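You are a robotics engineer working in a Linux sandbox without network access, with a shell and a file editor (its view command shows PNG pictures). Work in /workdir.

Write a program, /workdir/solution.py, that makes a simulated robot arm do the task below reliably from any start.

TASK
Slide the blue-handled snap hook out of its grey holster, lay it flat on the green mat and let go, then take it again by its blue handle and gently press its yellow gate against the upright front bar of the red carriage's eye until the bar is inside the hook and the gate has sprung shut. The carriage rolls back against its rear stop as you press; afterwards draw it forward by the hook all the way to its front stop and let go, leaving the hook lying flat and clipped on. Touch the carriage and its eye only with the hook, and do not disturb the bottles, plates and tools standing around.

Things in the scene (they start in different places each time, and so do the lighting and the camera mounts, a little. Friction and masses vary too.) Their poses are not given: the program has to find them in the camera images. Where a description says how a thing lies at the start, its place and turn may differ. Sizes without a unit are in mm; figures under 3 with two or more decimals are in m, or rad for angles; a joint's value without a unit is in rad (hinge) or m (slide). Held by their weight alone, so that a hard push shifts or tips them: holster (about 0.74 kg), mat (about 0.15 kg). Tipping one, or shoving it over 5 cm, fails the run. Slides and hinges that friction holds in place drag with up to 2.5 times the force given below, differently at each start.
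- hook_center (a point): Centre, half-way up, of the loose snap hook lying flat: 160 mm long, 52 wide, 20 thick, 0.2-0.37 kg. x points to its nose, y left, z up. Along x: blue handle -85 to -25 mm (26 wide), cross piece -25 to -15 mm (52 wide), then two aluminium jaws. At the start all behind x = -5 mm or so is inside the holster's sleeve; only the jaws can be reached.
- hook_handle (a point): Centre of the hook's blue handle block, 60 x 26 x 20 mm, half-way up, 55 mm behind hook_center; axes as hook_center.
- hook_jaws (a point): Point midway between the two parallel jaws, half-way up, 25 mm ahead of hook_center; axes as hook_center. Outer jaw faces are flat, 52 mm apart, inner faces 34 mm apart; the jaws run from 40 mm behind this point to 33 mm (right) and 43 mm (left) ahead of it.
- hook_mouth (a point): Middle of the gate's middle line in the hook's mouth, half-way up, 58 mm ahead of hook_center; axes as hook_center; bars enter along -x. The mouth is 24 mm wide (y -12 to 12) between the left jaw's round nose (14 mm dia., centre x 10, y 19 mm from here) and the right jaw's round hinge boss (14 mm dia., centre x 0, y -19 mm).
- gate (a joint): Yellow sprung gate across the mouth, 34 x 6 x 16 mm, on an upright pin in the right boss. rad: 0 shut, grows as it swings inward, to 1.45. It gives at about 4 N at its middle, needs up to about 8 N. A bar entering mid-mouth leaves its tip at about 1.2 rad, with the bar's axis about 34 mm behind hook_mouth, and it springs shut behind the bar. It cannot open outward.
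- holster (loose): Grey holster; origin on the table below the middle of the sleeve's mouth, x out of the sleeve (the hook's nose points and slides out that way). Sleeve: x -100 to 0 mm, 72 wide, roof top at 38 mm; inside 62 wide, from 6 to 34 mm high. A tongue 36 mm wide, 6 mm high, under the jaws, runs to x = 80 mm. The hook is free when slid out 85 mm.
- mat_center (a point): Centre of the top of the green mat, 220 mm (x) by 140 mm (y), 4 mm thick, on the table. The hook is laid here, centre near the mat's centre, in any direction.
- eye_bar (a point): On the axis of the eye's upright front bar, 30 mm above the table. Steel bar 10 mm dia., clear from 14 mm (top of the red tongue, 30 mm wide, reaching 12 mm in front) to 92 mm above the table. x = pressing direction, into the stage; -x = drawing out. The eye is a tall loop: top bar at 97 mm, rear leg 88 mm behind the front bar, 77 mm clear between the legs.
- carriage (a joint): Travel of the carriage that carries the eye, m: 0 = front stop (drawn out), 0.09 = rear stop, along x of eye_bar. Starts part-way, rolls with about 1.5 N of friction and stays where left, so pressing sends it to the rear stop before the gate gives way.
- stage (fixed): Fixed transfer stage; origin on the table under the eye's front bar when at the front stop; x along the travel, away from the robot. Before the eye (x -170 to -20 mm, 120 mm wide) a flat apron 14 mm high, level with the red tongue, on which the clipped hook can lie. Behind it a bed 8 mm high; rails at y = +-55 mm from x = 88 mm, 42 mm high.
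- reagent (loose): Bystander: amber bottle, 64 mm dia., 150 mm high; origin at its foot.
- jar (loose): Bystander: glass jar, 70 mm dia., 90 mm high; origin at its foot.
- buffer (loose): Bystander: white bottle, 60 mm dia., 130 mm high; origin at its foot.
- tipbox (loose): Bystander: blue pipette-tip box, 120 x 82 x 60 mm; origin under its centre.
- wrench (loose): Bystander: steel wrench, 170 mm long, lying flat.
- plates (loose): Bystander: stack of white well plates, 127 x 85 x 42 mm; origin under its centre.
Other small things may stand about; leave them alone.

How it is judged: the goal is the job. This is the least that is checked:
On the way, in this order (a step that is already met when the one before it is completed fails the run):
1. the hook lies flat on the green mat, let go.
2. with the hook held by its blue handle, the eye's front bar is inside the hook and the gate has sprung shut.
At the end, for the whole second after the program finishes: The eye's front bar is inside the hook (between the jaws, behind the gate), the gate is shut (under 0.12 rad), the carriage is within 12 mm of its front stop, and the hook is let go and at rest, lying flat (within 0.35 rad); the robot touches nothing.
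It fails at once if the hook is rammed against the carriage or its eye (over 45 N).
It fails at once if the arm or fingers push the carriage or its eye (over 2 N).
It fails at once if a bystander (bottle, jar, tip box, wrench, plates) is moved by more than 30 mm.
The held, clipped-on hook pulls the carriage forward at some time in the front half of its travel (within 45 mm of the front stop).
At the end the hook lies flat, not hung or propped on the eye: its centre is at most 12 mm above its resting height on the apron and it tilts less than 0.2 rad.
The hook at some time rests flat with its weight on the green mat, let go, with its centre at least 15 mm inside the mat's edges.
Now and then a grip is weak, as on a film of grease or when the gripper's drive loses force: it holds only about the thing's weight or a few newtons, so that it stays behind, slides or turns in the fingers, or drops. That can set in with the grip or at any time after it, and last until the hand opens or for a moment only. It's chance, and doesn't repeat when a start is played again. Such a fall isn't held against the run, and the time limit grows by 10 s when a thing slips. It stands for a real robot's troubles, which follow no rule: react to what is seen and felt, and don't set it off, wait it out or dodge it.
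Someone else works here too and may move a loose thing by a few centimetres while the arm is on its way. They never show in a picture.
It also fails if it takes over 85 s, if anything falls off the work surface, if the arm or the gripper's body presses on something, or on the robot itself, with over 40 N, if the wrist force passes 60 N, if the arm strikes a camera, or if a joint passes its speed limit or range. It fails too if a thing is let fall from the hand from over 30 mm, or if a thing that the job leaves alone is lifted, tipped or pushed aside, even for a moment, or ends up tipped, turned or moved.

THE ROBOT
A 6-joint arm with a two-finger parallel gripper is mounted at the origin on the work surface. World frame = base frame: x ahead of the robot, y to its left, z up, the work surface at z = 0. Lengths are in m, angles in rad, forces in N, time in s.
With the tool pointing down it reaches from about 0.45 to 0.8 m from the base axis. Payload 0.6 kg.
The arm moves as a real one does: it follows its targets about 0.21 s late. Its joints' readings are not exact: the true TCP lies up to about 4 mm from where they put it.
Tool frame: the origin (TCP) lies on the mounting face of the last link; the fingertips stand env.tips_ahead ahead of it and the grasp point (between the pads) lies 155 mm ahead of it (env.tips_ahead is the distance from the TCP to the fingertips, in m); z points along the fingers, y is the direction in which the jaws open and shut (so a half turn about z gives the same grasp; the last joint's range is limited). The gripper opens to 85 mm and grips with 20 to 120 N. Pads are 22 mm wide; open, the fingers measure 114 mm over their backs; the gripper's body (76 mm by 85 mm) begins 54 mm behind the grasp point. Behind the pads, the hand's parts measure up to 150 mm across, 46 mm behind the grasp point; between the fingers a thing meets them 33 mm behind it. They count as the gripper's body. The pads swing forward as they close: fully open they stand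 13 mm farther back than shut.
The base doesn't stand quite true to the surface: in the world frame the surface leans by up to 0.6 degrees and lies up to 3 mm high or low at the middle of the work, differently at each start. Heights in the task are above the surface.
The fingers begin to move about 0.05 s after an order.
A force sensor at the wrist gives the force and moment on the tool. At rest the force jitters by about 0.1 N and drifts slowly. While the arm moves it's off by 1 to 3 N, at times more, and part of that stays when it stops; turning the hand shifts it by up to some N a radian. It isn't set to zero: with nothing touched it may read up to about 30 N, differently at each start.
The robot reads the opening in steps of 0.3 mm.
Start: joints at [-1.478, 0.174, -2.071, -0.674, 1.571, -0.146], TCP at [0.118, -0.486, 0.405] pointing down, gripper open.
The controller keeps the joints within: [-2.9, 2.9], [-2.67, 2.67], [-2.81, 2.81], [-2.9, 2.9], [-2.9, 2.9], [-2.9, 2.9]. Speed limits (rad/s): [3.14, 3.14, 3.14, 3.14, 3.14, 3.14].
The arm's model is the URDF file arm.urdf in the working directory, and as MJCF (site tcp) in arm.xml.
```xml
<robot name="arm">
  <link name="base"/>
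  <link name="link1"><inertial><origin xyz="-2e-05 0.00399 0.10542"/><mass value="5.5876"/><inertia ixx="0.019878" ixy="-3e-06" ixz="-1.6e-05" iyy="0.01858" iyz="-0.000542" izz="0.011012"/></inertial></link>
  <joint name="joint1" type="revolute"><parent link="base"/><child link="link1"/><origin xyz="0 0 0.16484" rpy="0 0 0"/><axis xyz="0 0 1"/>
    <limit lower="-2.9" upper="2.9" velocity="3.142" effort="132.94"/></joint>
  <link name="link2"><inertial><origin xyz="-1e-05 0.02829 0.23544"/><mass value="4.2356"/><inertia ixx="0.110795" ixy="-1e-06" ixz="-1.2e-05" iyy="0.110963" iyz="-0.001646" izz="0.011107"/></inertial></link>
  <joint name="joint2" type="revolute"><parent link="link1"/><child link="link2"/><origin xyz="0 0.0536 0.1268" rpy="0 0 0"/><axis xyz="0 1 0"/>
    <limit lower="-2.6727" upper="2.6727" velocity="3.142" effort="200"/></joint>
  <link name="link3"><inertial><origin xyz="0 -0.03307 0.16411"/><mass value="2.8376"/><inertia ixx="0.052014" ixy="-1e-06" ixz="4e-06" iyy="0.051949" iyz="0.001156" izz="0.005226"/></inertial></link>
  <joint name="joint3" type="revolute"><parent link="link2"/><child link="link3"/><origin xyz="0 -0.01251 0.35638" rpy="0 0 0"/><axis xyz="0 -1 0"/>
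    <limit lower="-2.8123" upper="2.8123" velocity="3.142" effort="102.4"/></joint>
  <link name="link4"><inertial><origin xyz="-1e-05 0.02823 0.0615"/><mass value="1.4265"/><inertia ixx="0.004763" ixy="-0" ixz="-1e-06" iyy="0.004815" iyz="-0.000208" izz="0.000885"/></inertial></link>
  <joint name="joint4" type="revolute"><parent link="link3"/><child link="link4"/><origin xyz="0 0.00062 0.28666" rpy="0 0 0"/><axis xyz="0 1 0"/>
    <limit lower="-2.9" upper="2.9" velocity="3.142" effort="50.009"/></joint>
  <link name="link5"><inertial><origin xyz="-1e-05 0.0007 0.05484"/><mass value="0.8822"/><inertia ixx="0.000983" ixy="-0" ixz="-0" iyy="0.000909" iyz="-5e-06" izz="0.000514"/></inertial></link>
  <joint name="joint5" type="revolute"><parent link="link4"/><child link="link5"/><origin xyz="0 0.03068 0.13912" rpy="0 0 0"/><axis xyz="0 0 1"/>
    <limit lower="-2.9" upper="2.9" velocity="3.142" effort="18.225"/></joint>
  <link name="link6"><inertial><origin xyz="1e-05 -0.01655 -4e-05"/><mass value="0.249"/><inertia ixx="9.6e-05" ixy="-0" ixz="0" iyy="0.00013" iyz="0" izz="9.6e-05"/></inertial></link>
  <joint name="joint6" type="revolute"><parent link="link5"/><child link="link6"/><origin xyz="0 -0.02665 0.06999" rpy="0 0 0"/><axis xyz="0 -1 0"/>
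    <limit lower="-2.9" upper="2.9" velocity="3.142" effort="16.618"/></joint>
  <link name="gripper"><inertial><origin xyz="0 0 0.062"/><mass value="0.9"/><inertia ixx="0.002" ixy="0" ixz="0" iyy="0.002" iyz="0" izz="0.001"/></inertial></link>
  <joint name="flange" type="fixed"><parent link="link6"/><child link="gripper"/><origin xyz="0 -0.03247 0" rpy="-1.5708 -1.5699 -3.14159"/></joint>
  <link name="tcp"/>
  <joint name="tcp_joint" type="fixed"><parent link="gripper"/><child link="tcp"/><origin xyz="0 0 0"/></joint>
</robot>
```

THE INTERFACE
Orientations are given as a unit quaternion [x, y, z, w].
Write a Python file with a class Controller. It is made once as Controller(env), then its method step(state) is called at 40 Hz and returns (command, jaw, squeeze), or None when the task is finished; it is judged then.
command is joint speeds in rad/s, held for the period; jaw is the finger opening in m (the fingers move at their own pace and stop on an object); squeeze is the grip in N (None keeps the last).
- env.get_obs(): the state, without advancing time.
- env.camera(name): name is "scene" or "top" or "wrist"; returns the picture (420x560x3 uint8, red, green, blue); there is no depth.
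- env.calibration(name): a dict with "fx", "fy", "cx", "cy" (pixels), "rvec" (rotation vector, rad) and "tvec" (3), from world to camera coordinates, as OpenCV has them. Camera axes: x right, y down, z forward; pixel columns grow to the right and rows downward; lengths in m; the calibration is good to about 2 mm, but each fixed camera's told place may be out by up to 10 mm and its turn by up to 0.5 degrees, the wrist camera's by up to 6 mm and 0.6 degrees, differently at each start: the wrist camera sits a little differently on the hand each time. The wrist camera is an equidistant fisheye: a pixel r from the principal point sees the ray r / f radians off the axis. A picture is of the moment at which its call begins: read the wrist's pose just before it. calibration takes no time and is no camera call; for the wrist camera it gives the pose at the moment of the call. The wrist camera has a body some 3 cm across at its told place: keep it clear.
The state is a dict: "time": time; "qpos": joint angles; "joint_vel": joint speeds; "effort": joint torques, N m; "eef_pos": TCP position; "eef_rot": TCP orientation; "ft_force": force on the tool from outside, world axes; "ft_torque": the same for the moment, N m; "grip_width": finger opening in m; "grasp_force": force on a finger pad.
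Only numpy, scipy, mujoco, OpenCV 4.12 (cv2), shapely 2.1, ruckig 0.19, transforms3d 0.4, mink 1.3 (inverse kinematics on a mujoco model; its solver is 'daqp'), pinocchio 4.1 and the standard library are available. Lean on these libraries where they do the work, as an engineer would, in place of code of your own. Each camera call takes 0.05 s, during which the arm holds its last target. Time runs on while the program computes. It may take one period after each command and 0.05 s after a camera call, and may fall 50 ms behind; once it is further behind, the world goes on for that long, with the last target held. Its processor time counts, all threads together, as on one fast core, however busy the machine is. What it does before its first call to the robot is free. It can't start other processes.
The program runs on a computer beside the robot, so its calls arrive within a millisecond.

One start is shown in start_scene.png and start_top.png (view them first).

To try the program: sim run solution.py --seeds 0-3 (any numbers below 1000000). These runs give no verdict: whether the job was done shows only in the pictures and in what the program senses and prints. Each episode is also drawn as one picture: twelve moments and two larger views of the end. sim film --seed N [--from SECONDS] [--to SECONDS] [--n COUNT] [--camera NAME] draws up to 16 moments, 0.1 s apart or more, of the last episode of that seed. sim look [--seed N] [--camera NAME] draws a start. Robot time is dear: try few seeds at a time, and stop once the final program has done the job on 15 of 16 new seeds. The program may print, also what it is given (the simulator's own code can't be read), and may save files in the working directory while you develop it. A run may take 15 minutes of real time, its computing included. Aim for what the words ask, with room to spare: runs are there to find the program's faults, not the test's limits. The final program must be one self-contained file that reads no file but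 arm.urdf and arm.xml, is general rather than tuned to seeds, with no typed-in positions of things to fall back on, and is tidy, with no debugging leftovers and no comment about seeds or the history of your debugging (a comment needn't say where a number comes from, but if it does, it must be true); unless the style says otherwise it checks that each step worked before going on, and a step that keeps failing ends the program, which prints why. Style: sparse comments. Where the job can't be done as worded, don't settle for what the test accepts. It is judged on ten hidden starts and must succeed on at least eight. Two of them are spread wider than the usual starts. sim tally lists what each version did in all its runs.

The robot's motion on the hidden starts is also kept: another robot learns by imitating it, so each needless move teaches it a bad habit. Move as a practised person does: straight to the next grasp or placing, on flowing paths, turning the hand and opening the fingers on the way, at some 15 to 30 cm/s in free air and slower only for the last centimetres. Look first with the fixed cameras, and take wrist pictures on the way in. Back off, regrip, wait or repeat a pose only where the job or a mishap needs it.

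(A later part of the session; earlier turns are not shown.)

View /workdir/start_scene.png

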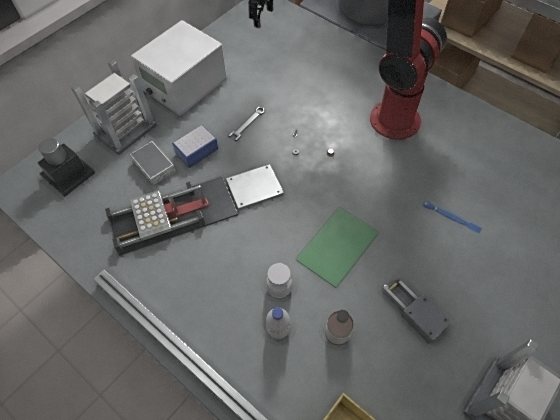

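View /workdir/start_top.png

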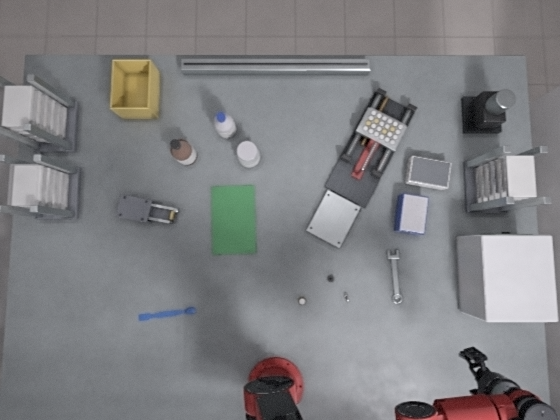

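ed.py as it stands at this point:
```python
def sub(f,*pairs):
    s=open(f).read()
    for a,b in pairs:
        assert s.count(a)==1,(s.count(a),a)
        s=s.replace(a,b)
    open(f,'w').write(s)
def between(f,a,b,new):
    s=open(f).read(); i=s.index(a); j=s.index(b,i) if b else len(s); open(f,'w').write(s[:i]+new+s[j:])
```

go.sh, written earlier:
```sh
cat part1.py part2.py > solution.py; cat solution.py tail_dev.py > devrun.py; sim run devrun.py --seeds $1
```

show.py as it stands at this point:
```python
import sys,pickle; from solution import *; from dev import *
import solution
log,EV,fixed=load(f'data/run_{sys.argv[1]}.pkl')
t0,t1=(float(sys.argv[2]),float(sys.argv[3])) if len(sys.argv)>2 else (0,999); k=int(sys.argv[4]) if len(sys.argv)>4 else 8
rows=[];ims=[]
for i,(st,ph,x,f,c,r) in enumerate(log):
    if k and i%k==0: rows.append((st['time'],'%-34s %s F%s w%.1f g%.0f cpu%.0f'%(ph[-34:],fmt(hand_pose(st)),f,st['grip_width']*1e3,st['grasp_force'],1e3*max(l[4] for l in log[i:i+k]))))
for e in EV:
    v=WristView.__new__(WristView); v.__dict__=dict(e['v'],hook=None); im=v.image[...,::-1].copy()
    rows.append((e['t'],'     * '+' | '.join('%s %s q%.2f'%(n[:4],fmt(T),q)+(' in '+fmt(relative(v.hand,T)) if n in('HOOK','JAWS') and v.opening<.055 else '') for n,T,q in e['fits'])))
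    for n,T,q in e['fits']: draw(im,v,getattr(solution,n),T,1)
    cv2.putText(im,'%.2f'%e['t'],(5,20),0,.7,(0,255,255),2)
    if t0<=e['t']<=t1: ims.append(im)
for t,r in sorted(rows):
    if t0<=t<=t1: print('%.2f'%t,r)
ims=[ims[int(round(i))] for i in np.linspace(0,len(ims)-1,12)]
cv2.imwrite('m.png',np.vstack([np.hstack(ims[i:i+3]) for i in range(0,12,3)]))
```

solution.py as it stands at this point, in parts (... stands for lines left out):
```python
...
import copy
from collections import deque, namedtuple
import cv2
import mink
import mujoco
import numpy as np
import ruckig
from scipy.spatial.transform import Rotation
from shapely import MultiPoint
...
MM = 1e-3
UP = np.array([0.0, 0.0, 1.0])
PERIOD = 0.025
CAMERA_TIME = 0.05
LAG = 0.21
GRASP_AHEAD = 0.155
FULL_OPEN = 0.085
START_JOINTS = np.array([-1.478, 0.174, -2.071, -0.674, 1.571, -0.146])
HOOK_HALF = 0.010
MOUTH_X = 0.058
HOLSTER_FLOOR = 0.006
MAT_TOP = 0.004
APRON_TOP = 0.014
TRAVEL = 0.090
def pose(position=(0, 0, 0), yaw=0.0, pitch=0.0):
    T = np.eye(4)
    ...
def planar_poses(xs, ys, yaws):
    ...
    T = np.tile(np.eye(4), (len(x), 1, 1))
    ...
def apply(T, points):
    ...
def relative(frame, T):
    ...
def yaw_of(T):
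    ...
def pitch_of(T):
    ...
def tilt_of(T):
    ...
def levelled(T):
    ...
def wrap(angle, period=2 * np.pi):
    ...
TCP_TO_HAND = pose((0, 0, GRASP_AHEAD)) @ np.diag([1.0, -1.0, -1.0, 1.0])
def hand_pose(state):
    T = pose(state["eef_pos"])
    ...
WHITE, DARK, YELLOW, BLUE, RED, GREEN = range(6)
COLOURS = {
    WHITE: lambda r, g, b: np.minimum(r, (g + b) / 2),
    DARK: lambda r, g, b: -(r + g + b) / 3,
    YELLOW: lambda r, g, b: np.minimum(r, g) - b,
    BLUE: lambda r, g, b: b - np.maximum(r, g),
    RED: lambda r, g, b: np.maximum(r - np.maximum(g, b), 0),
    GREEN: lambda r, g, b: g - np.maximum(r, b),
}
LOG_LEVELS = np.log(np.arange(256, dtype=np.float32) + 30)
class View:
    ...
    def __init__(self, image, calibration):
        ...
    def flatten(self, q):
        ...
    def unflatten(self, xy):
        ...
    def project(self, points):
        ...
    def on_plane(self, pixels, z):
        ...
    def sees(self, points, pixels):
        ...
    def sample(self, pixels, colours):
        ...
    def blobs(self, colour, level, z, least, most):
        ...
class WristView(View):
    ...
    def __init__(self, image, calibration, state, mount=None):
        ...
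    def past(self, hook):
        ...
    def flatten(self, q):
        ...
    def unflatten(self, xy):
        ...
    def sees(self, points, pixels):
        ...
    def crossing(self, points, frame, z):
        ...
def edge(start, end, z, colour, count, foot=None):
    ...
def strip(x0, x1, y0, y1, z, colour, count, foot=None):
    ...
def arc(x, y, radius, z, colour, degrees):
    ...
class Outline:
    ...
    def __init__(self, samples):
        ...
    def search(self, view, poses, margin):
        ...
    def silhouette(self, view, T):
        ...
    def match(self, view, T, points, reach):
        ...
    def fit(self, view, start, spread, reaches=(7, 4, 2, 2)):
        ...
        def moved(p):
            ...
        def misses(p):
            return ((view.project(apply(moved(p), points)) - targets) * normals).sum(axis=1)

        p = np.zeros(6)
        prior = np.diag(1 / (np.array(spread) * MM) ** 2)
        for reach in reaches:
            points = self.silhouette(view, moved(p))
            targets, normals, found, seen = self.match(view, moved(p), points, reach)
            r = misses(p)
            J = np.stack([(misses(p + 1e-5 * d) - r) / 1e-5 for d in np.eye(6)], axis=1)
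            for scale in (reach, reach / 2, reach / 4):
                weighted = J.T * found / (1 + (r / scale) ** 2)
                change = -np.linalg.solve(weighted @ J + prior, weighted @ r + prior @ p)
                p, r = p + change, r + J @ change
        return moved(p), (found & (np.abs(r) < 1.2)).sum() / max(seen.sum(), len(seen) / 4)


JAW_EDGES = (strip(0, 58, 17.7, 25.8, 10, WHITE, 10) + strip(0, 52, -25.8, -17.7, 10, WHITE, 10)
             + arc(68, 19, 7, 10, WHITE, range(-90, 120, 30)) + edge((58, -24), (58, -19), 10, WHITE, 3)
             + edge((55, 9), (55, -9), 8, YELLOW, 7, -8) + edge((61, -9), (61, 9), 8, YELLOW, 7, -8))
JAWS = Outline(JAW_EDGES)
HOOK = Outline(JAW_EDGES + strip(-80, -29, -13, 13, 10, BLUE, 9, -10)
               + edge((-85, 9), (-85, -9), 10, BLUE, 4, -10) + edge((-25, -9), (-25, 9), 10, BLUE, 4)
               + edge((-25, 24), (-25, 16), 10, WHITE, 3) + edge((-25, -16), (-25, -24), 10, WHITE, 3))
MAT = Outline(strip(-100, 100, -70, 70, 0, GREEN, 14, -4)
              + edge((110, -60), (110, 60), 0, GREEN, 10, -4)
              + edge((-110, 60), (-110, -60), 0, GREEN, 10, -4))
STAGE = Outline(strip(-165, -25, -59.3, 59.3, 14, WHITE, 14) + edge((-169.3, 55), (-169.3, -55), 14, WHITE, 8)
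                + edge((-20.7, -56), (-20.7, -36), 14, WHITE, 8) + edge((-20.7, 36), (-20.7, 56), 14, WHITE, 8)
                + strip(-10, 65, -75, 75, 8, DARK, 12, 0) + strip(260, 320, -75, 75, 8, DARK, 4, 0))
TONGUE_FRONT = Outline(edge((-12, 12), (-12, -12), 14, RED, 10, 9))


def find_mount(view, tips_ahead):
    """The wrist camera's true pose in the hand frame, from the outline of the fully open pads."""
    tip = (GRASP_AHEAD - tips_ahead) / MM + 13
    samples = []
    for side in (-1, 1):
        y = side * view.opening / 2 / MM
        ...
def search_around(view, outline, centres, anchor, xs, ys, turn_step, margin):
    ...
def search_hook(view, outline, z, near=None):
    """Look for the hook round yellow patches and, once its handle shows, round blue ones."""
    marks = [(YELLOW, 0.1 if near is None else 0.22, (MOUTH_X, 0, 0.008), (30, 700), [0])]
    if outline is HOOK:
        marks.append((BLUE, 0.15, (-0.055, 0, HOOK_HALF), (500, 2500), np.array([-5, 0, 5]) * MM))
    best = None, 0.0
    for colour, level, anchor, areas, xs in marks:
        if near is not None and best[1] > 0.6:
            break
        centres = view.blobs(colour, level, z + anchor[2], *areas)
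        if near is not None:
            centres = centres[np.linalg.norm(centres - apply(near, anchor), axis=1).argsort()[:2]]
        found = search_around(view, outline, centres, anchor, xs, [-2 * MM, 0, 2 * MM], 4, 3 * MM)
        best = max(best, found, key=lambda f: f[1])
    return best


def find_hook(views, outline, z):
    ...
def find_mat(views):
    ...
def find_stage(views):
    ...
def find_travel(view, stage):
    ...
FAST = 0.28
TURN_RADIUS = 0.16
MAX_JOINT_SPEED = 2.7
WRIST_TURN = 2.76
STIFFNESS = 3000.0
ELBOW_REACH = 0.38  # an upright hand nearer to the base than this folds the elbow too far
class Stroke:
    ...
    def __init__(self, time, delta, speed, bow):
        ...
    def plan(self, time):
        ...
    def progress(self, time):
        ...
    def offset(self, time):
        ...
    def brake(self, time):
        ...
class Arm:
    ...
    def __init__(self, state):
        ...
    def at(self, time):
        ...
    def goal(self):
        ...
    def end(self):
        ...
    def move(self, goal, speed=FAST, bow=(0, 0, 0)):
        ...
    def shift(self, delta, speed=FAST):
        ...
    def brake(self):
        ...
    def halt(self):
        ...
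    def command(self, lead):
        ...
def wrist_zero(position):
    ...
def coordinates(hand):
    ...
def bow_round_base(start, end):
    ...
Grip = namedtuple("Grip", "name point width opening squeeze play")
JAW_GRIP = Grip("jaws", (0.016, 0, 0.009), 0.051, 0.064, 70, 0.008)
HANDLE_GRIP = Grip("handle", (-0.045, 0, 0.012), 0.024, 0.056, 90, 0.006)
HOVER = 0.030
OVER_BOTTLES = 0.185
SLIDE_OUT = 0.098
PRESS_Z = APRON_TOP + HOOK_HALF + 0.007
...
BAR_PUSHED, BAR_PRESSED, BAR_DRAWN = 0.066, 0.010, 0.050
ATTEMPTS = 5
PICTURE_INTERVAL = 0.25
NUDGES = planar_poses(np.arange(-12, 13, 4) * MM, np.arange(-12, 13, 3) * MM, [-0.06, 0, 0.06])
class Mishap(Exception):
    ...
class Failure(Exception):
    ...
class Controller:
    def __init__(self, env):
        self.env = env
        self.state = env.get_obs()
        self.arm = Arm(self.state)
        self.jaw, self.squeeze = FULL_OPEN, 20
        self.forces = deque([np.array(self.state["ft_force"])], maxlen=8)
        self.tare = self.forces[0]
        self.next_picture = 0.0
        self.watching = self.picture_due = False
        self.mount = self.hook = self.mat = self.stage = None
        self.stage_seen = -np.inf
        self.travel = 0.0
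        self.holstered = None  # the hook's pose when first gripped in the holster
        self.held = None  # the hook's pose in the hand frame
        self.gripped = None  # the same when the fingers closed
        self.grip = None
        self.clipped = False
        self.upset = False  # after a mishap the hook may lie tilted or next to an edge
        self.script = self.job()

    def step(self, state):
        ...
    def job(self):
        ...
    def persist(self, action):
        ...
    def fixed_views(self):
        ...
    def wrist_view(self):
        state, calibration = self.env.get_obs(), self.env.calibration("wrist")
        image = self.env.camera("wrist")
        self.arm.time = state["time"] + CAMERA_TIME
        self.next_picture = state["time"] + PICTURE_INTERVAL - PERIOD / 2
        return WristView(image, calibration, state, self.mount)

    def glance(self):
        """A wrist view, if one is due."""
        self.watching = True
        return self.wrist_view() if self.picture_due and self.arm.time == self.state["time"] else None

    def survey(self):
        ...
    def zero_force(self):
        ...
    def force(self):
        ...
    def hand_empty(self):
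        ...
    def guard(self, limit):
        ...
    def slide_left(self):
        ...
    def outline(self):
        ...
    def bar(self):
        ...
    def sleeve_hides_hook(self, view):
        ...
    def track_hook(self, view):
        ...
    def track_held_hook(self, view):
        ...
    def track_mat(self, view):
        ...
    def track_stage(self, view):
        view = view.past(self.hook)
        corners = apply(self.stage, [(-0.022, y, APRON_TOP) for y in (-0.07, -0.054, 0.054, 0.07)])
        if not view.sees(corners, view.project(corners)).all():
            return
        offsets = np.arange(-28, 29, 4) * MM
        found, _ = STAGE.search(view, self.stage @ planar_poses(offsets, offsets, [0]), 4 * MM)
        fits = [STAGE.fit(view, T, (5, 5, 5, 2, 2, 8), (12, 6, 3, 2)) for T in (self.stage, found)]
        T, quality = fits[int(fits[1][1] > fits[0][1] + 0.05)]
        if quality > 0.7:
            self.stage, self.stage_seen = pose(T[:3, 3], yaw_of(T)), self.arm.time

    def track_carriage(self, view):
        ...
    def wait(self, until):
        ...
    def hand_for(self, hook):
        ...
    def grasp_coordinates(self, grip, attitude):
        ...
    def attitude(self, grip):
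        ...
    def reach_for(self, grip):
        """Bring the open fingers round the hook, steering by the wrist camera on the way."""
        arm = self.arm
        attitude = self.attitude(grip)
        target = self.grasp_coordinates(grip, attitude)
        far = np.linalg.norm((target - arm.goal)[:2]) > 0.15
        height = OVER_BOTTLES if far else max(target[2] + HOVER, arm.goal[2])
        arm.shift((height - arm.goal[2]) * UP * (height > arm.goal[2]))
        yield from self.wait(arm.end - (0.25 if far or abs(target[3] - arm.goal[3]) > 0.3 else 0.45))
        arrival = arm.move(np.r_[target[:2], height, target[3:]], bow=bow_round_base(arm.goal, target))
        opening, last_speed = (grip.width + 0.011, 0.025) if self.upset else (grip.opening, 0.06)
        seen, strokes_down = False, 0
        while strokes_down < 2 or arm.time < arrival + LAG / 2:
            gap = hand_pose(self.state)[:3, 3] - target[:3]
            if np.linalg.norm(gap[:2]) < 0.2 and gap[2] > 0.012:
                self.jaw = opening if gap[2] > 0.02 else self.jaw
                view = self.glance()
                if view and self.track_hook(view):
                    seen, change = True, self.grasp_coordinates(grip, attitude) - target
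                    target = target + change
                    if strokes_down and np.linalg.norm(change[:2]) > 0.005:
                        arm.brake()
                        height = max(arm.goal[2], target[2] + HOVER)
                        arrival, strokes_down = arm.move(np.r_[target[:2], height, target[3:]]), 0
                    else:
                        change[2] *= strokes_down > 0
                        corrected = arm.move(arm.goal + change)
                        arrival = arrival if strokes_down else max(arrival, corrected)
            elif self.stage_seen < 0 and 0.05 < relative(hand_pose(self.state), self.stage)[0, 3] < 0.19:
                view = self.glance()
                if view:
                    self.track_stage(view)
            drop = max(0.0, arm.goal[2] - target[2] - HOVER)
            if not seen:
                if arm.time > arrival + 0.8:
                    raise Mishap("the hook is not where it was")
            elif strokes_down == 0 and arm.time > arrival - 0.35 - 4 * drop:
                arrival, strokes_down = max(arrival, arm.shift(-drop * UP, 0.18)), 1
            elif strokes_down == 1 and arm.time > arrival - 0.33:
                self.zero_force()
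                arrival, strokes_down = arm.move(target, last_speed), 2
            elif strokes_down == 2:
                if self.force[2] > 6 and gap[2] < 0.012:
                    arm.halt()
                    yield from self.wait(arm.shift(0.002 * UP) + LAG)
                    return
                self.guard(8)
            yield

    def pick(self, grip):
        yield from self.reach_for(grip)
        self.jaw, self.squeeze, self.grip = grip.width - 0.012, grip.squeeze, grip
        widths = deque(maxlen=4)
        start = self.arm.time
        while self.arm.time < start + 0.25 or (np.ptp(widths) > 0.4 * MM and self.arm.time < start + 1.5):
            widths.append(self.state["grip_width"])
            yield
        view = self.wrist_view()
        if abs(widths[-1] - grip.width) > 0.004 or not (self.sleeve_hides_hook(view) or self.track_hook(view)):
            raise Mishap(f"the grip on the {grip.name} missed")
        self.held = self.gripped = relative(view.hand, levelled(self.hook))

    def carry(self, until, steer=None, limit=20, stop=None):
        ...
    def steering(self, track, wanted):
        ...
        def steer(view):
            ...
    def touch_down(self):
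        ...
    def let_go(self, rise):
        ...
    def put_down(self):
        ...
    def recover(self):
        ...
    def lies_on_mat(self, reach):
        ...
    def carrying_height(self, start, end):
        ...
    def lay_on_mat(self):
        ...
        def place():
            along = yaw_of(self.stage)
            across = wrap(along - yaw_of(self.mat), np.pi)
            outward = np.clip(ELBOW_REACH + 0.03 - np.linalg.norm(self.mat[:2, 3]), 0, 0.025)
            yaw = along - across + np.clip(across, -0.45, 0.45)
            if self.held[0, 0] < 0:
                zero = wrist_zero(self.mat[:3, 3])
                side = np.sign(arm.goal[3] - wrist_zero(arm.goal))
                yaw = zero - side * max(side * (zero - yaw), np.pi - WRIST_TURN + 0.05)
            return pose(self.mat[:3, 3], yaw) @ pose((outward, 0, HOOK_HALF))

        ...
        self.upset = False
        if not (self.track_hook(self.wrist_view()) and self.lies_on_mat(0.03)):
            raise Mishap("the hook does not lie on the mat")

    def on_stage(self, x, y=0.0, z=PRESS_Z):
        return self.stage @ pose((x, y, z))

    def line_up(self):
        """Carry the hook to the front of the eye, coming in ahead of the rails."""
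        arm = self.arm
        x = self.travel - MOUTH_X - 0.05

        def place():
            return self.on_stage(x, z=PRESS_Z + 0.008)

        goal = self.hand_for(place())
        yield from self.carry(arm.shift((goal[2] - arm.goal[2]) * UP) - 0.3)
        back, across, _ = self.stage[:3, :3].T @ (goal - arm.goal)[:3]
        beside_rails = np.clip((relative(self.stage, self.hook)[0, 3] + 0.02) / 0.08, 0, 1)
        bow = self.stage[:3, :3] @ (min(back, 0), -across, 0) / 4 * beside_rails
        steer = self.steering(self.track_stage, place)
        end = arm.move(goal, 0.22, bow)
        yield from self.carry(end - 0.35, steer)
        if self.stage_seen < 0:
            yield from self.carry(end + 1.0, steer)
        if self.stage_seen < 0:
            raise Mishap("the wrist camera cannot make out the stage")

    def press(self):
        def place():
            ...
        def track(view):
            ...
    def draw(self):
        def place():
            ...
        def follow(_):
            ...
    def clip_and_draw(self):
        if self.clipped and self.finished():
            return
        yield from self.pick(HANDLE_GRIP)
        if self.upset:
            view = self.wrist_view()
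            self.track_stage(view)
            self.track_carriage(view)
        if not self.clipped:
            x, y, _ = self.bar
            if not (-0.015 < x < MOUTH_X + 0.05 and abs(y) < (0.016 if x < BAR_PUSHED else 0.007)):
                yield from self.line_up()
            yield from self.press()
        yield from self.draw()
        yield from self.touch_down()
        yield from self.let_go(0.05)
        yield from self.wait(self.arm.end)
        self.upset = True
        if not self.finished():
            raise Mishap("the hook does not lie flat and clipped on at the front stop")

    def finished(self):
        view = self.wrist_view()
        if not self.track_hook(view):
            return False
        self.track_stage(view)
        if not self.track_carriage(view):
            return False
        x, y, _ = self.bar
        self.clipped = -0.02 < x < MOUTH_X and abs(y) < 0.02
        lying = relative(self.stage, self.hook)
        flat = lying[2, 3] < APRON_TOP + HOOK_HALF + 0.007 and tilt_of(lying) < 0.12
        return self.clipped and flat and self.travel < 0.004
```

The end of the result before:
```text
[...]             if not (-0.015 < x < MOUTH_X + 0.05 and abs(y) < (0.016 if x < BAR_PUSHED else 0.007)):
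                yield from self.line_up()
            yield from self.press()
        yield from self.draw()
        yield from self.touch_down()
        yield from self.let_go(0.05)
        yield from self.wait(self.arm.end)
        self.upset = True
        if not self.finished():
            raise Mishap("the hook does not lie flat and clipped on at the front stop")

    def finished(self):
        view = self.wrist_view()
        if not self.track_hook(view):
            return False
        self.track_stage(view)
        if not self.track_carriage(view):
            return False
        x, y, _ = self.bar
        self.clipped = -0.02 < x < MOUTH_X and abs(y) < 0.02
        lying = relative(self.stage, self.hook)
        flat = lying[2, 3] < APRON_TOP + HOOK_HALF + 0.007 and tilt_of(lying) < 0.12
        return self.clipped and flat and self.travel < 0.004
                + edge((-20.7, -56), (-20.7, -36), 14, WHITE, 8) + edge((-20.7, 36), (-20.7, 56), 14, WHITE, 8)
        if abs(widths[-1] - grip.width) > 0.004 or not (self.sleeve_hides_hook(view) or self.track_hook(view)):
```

```bash
cd /workdir; python3 - <<'E'
from ed import *
s=open('part2.py').read().replace('self.stage_seen < 0','not self.stage_seen'); open('part2.py','w').write(s)
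sub('part2.py',("self.stage_seen = -np.inf","self.stage_seen = False  # by the wrist camera"),("yaw_of(T)), self.arm.time","yaw_of(T)), True"),
(' and self.arm.time == self.state["time"] else None',' else None'),
("        return WristView(image","        self.picture_due = False\n        return WristView(image"),
('''        if abs(widths[-1] - grip.width) > 0.004 or not (self.sleeve_hides_hook(view) or self.track_hook(view)):
''','''        right_width = abs(widths[-1] - grip.width) < 0.004
        if not (right_width and (self.sleeve_hides_hook(view) or self.track_hook(view))):
'''),
("        seen, strokes_down = False, 0\n","        # The descent is two blended strokes: a quick one to hovering height, then a slow one.\n        seen, strokes_down = False, 0\n"),
('''            x, y, _ = self.bar
            if not (-0.015 < x < MOUTH_X + 0.05 and abs(y) < (0.016 if x < BAR_PUSHED else 0.007)):
''','''            if not self.lined_up():
'''),
('''    def line_up(self):''','''    def lined_up(self):
        x, y, _ = self.bar
        if x < BAR_PUSHED:
            return x > -0.015 and abs(y) < 0.016
        return x < MOUTH_X + 0.05 and abs(apply(relative(self.stage, self.hook), (MOUTH_X, 0, 0))[1]) < 0.005

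    def line_up(self):'''),
("            if self.held[0, 0] < 0:\n","            if self.held[0, 0] < 0:  # half-turned grip: turn only as far as the last joint allows\n"))
sub('part1.py',('''            centres = centres[np.linalg.norm(centres - apply(near, anchor), axis=1).argsort()[:2]]
''','''            distances = np.linalg.norm(centres - apply(near, anchor), axis=1)
            centres = [centres[i] for i in distances.argsort()[:2] if distances[i] < 0.12]
'''))
between('part1.py','STAGE = Outline','TONGUE_FRONT = ','''STAGE = Outline(strip(-165, -25, -59.3, 59.3, 14, WHITE, 14)
                + edge((-169.3, 55), (-169.3, -55), 14, WHITE, 8)
                + edge((-20.7, -56), (-20.7, -36), 14, WHITE, 8)
                + edge((-20.7, 36), (-20.7, 56), 14, WHITE, 8)
                + strip(-10, 65, -75, 75, 8, DARK, 12, 0) + strip(260, 320, -75, 75, 8, DARK, 4, 0))
''')
E
cat part1.py part2.py > solution.py; python3 -c "import solution" && sim run solution.py --seeds 1000-1007 | sed 's/(forces smoothed.*limit)//' | grep -v printed:
```

```text
seed 1000: ran (20.22 s, 0.29 s of it while the program computed)
  peaks : {'wrist_N': 10.52, 'joint_speed': 0.65}; upsets: ['mat was moved 30 mm at 2.5 s']
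    Done: hook clipped on, carriage 2 mm from its front stop.
seed 1001: ran (20.48 s, 0.26 s of it while the program computed)
  peaks : {'wrist_N': 12.4, 'joint_speed': 0.6}; upsets: ['mat was moved 31 mm at 3.3 s']
    Done: hook clipped on, carriage 1 mm from its front stop.
seed 1002: ran (19.8 s, 0.47 s of it while the program computed)
  peaks : {'wrist_N': 12.47, 'joint_speed': 0.73}
    Done: hook clipped on, carriage 1 mm from its front stop.
seed 1003: ran (20.07 s, 0.33 s of it while the program computed)
  peaks : {'wrist_N': 13.47, 'joint_speed': 0.64}; upsets: ['mat was moved 34 mm at 2.8 s']
    Done: hook clipped on, carriage 1 mm from its front stop.
seed 1004: ran (25.26 s, 0.28 s of it while the program computed)
  peaks : {'wrist_N': 13.93, 'joint_speed': 0.75}; upsets: ['mat was moved 32 mm at 2.7 s']
    11.4 s: the grip gave way
    Done: hook clipped on, carriage 1 mm from its front stop.
seed 1005: ran (20.64 s, 0.19 s of it while the program computed)
  peaks : {'wrist_N': 12.01, 'joint_speed': 0.73}
    Done: hook clipped on, carriage 1 mm from its front stop.
seed 1006: ran (24.44 s, 0.22 s of it while the program computed)
  peaks : {'wrist_N': 12.75, 'joint_speed': 0.65}; upsets: ['mat was moved 27 mm at 3.1 s']
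    5.8 s: the grip gave way
    Done: hook clipped on, carriage 1 mm from its front stop.
seed 1007: ran (20.38 s, 0.21 s of it while the program computed)
  peaks : {'wrist_N': 10.52, 'joint_speed': 0.63}; upsets: ['mat was moved 19 mm at 2.2 s']
    Done: hook clipped on, carriage 2 mm from its front stop.
seed 1000 drawn, picture: /workdir/pics/film_47_1000.png
seed 1001 drawn, picture: /workdir/pics/film_47_1001.png
seed 1002 drawn, picture: /workdir/pics/film_47_1002.png
seed 1003 drawn, picture: /workdir/pics/film_47_1003.png
seed 1004 drawn, picture: /workdir/pics/film_47_1004.png
seed 1005 drawn, picture: /workdir/pics/film_47_1005.png
seed 1006 drawn, picture: /workdir/pics/film_47_1006.png
seed 1007 drawn, picture: /workdir/pics/film_47_1007.png
8 run
```

```bash
cd /workdir; sim run solution.py --seeds 1008-1015 | sed 's/(forces smoothed.*limit)//' | grep -v -e printed: -e drawn
python3 - <<'E'
import cv2,glob,numpy as np
F=[cv2.imread(sorted(glob.glob(f'pics/film_*_{s}.png'))[-1]) for s in range(1000,1016)]
W=[f[675:1035,150:450].copy() for f in F]
for i,w in enumerate(W): cv2.putText(w,str(1000+i),(5,22),0,.7,(0,255,255),2)
W+=[W[0]*0]*2
cv2.imwrite('m.png',np.vstack([np.hstack(W[i:i+6]) for i in (0,6,12)]))
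D=[np.hstack([f[450:675,900:1200][20:210,20:280],cv2.convertScaleAbs(cv2.absdiff(f[:225,:300],f[450:675,900:1200]),alpha=4)[20:210,20:280]]) for f in F]
cv2.imwrite('z.png',np.vstack([np.hstack(D[i:i+4]) for i in range(0,16,4)]))
E
```

View /workdir/m.png

View /workdir/z.png

```text
seed 1008: ran (21.93 s, 0.28 s of it while the program computed)
  peaks : {'wrist_N': 10.36, 'joint_speed': 0.64}; upsets: ['mat was moved 19 mm at 2.7 s']
    Done: hook clipped on, carriage 1 mm from its front stop.
seed 1009: ran (20.06 s, 0.28 s of it while the program computed)
  peaks : {'wrist_N': 11.47, 'joint_speed': 0.69}; upsets: ['mat was moved 32 mm at 2.8 s']
    Done: hook clipped on, carriage 1 mm from its front stop.
seed 1010: ran (20.54 s, 0.27 s of it while the program computed)
  peaks : {'wrist_N': 12.63, 'joint_speed': 0.76}
    Done: hook clipped on, carriage 1 mm from its front stop.
seed 1011: ran (20.32 s, 0.24 s of it while the program computed)
  peaks : {'wrist_N': 13.01, 'joint_speed': 0.71}; upsets: ['mat was moved 32 mm at 3.1 s']
    Done: hook clipped on, carriage 0 mm from its front stop.
seed 1012: ran (20.38 s, 0.21 s of it while the program computed)
  peaks : {'wrist_N': 13.93, 'joint_speed': 0.67}
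    Done: hook clipped on, carriage 1 mm from its front stop.
seed 1013: ran (19.66 s, 0.21 s of it while the program computed)
  peaks : {'wrist_N': 11.31, 'joint_speed': 0.66}; upsets: ['mat was moved 30 mm at 2.6 s']
    Done: hook clipped on, carriage 2 mm from its front stop.
seed 1014: ran (20.69 s, 0.22 s of it while the program computed)
  peaks : {'wrist_N': 14.11, 'joint_speed': 0.67}
    Done: hook clipped on, carriage 1 mm from its front stop.
seed 1015: ran (21.2 s, 0.38 s of it while the program computed)
  peaks : {'wrist_N': 11.61, 'joint_speed': 0.69}; upsets: ['mat was moved 29 mm at 3.4 s']
    Done: hook clipped on, carriage 0 mm from its front stop.
8 run
```

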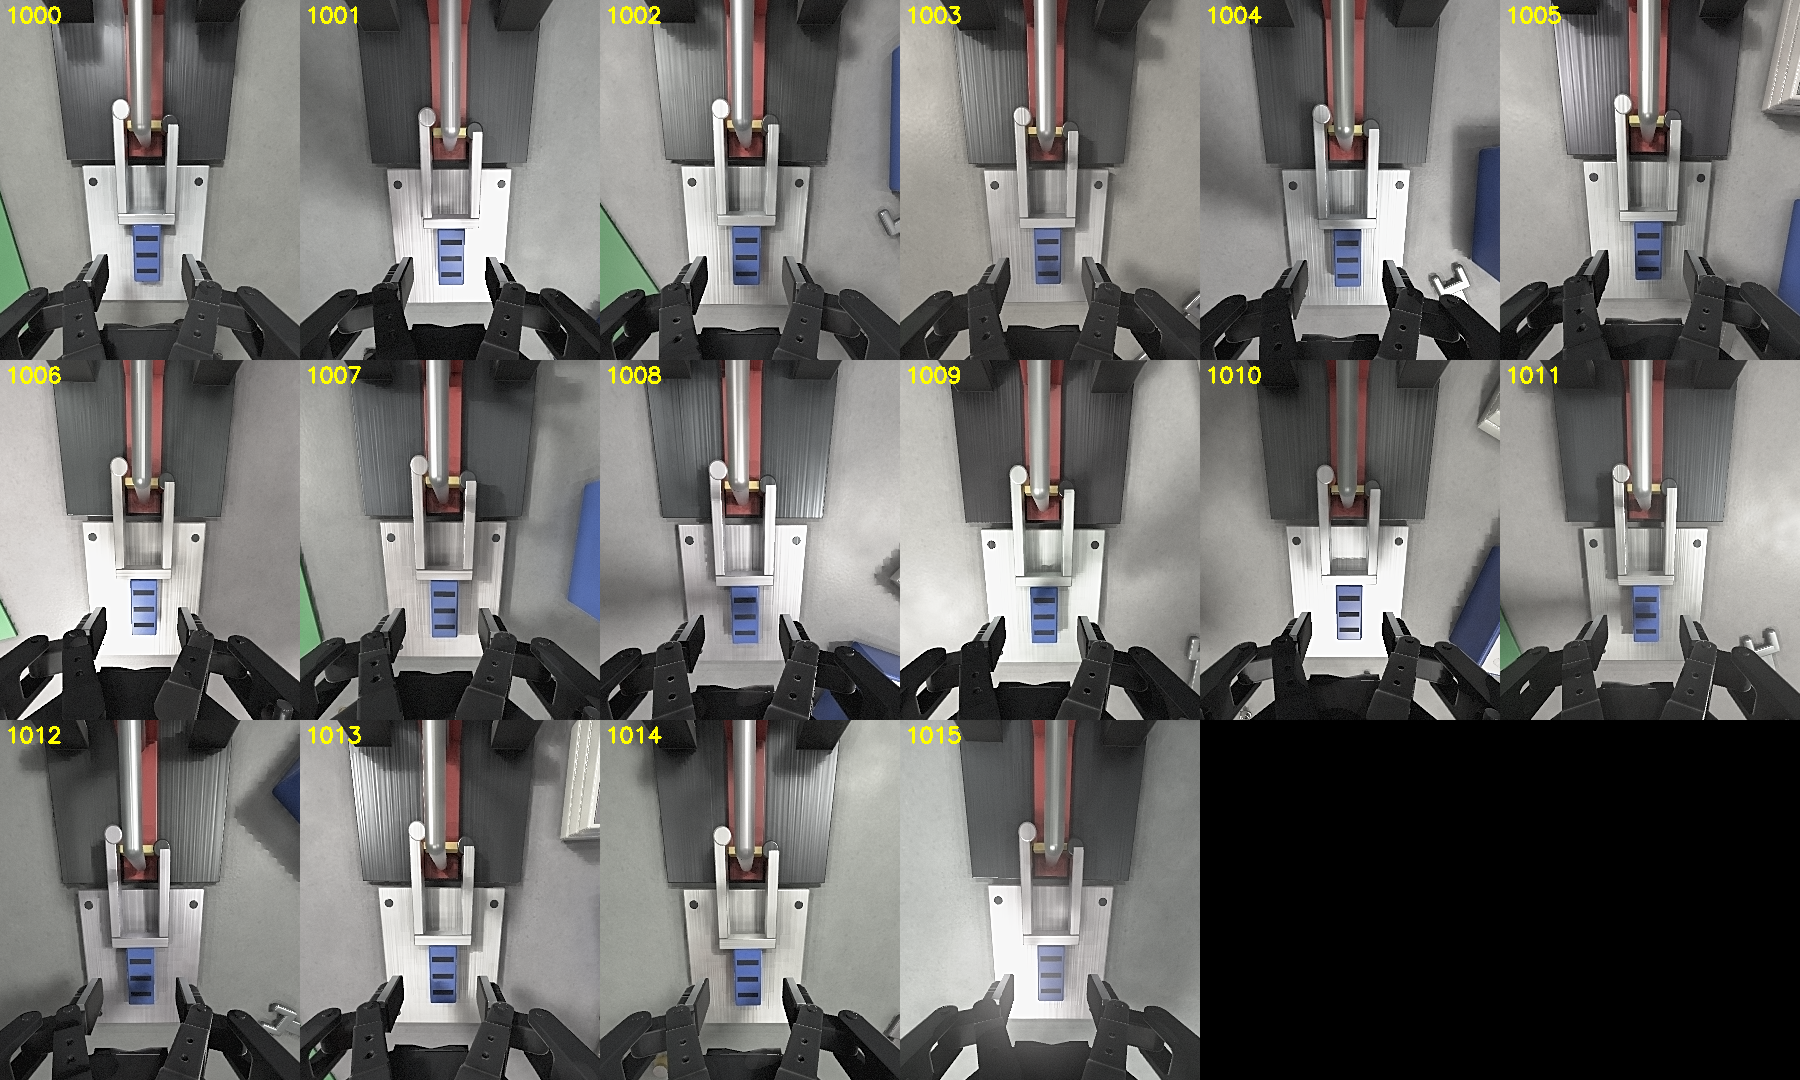

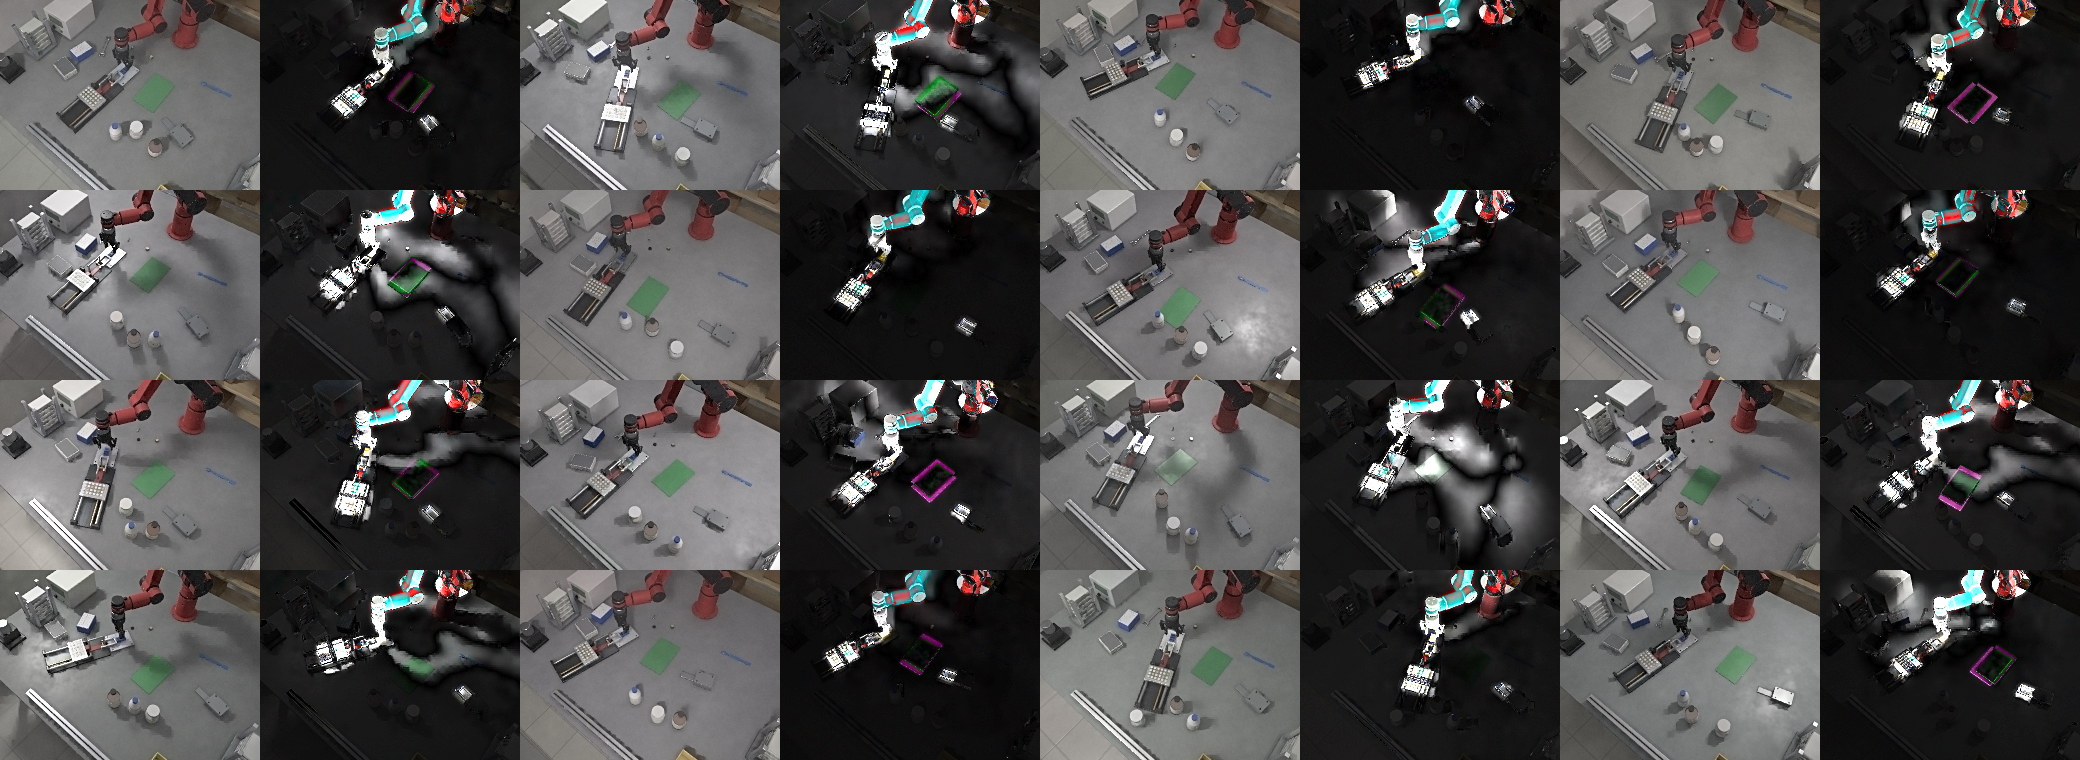

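```bash
cd /workdir; sim tally solution.py | tail -12; mkdir -p dev; mv part?.py t?.py tail_* inj* probe* devrun.py show.py summ.py spd.py ed.py go.sh m.png z.png looks old data dev/; mv dev.py dev/; grep -nE 'seed|pickle|open\(|print\(' solution.py; ls
```

```text
version 19, inj_15.py: 1 runs, on seeds 15; peak wrist force 11 N, highest fall 0 mm, largest shift of a thing to be left alone 0 mm
version 20, inj_f.py: 1 runs, on seeds 17; peak wrist force 14 N, highest fall 0 mm, largest shift of a thing to be left alone 0 mm
version 21, inj_12.py: 1 runs, on seeds 12; peak wrist force 24 N, highest fall 8 mm, largest shift of a thing to be left alone 0 mm
version 22, inj_16.py: 1 runs, on seeds 16; peak wrist force 54 N, highest fall 3 mm, largest shift of a thing to be left alone 0 mm
version 23, inj_13.py: 1 runs, on seeds 13; peak wrist force 16 N, highest fall 0 mm, largest shift of a thing to be left alone 0 mm
version 24, inj_15.py: 1 runs, on seeds 15; peak wrist force 25 N, highest fall 5 mm, largest shift of a thing to be left alone 0 mm
version 25, inj_f.py: 1 runs, on seeds 17; peak wrist force 15 N, highest fall 0 mm, largest shift of a thing to be left alone 0 mm
version 26, inj_16.py: 1 runs, on seeds 16; peak wrist force 11 N, highest fall 8 mm, largest shift of a thing to be left alone 0 mm
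version 27, inj_18.py: 1 runs, on seeds 18; peak wrist force 19 N, highest fall 5 mm, largest shift of a thing to be left alone 0 mm
version 28, inj_19.py: 1 runs, on seeds 19; peak wrist force 27 N, highest fall 9 mm, largest shift of a thing to be left alone 0 mm
version 29, inj_20.py: 1 runs, on seeds 20; peak wrist force 11 N, highest fall 4 mm, largest shift of a thing to be left alone 0 mm
version 30, solution.py as it stands: 16 runs, on seeds 1000-1015; peak wrist force 14 N, highest fall 2 mm, largest shift of a thing to be left alone 0 mm
544:            print(f"Stopped: {reason}")
555:        print(f"Done: hook clipped on, carriage {abs(self.travel) / MM:.0f} mm from its front stop.")
562:                print(f"{self.arm.time:.1f} s: {mishap}")
arm.urdf
arm.xml
dev
pics
solution.py
start_scene.png
start_top.png
```

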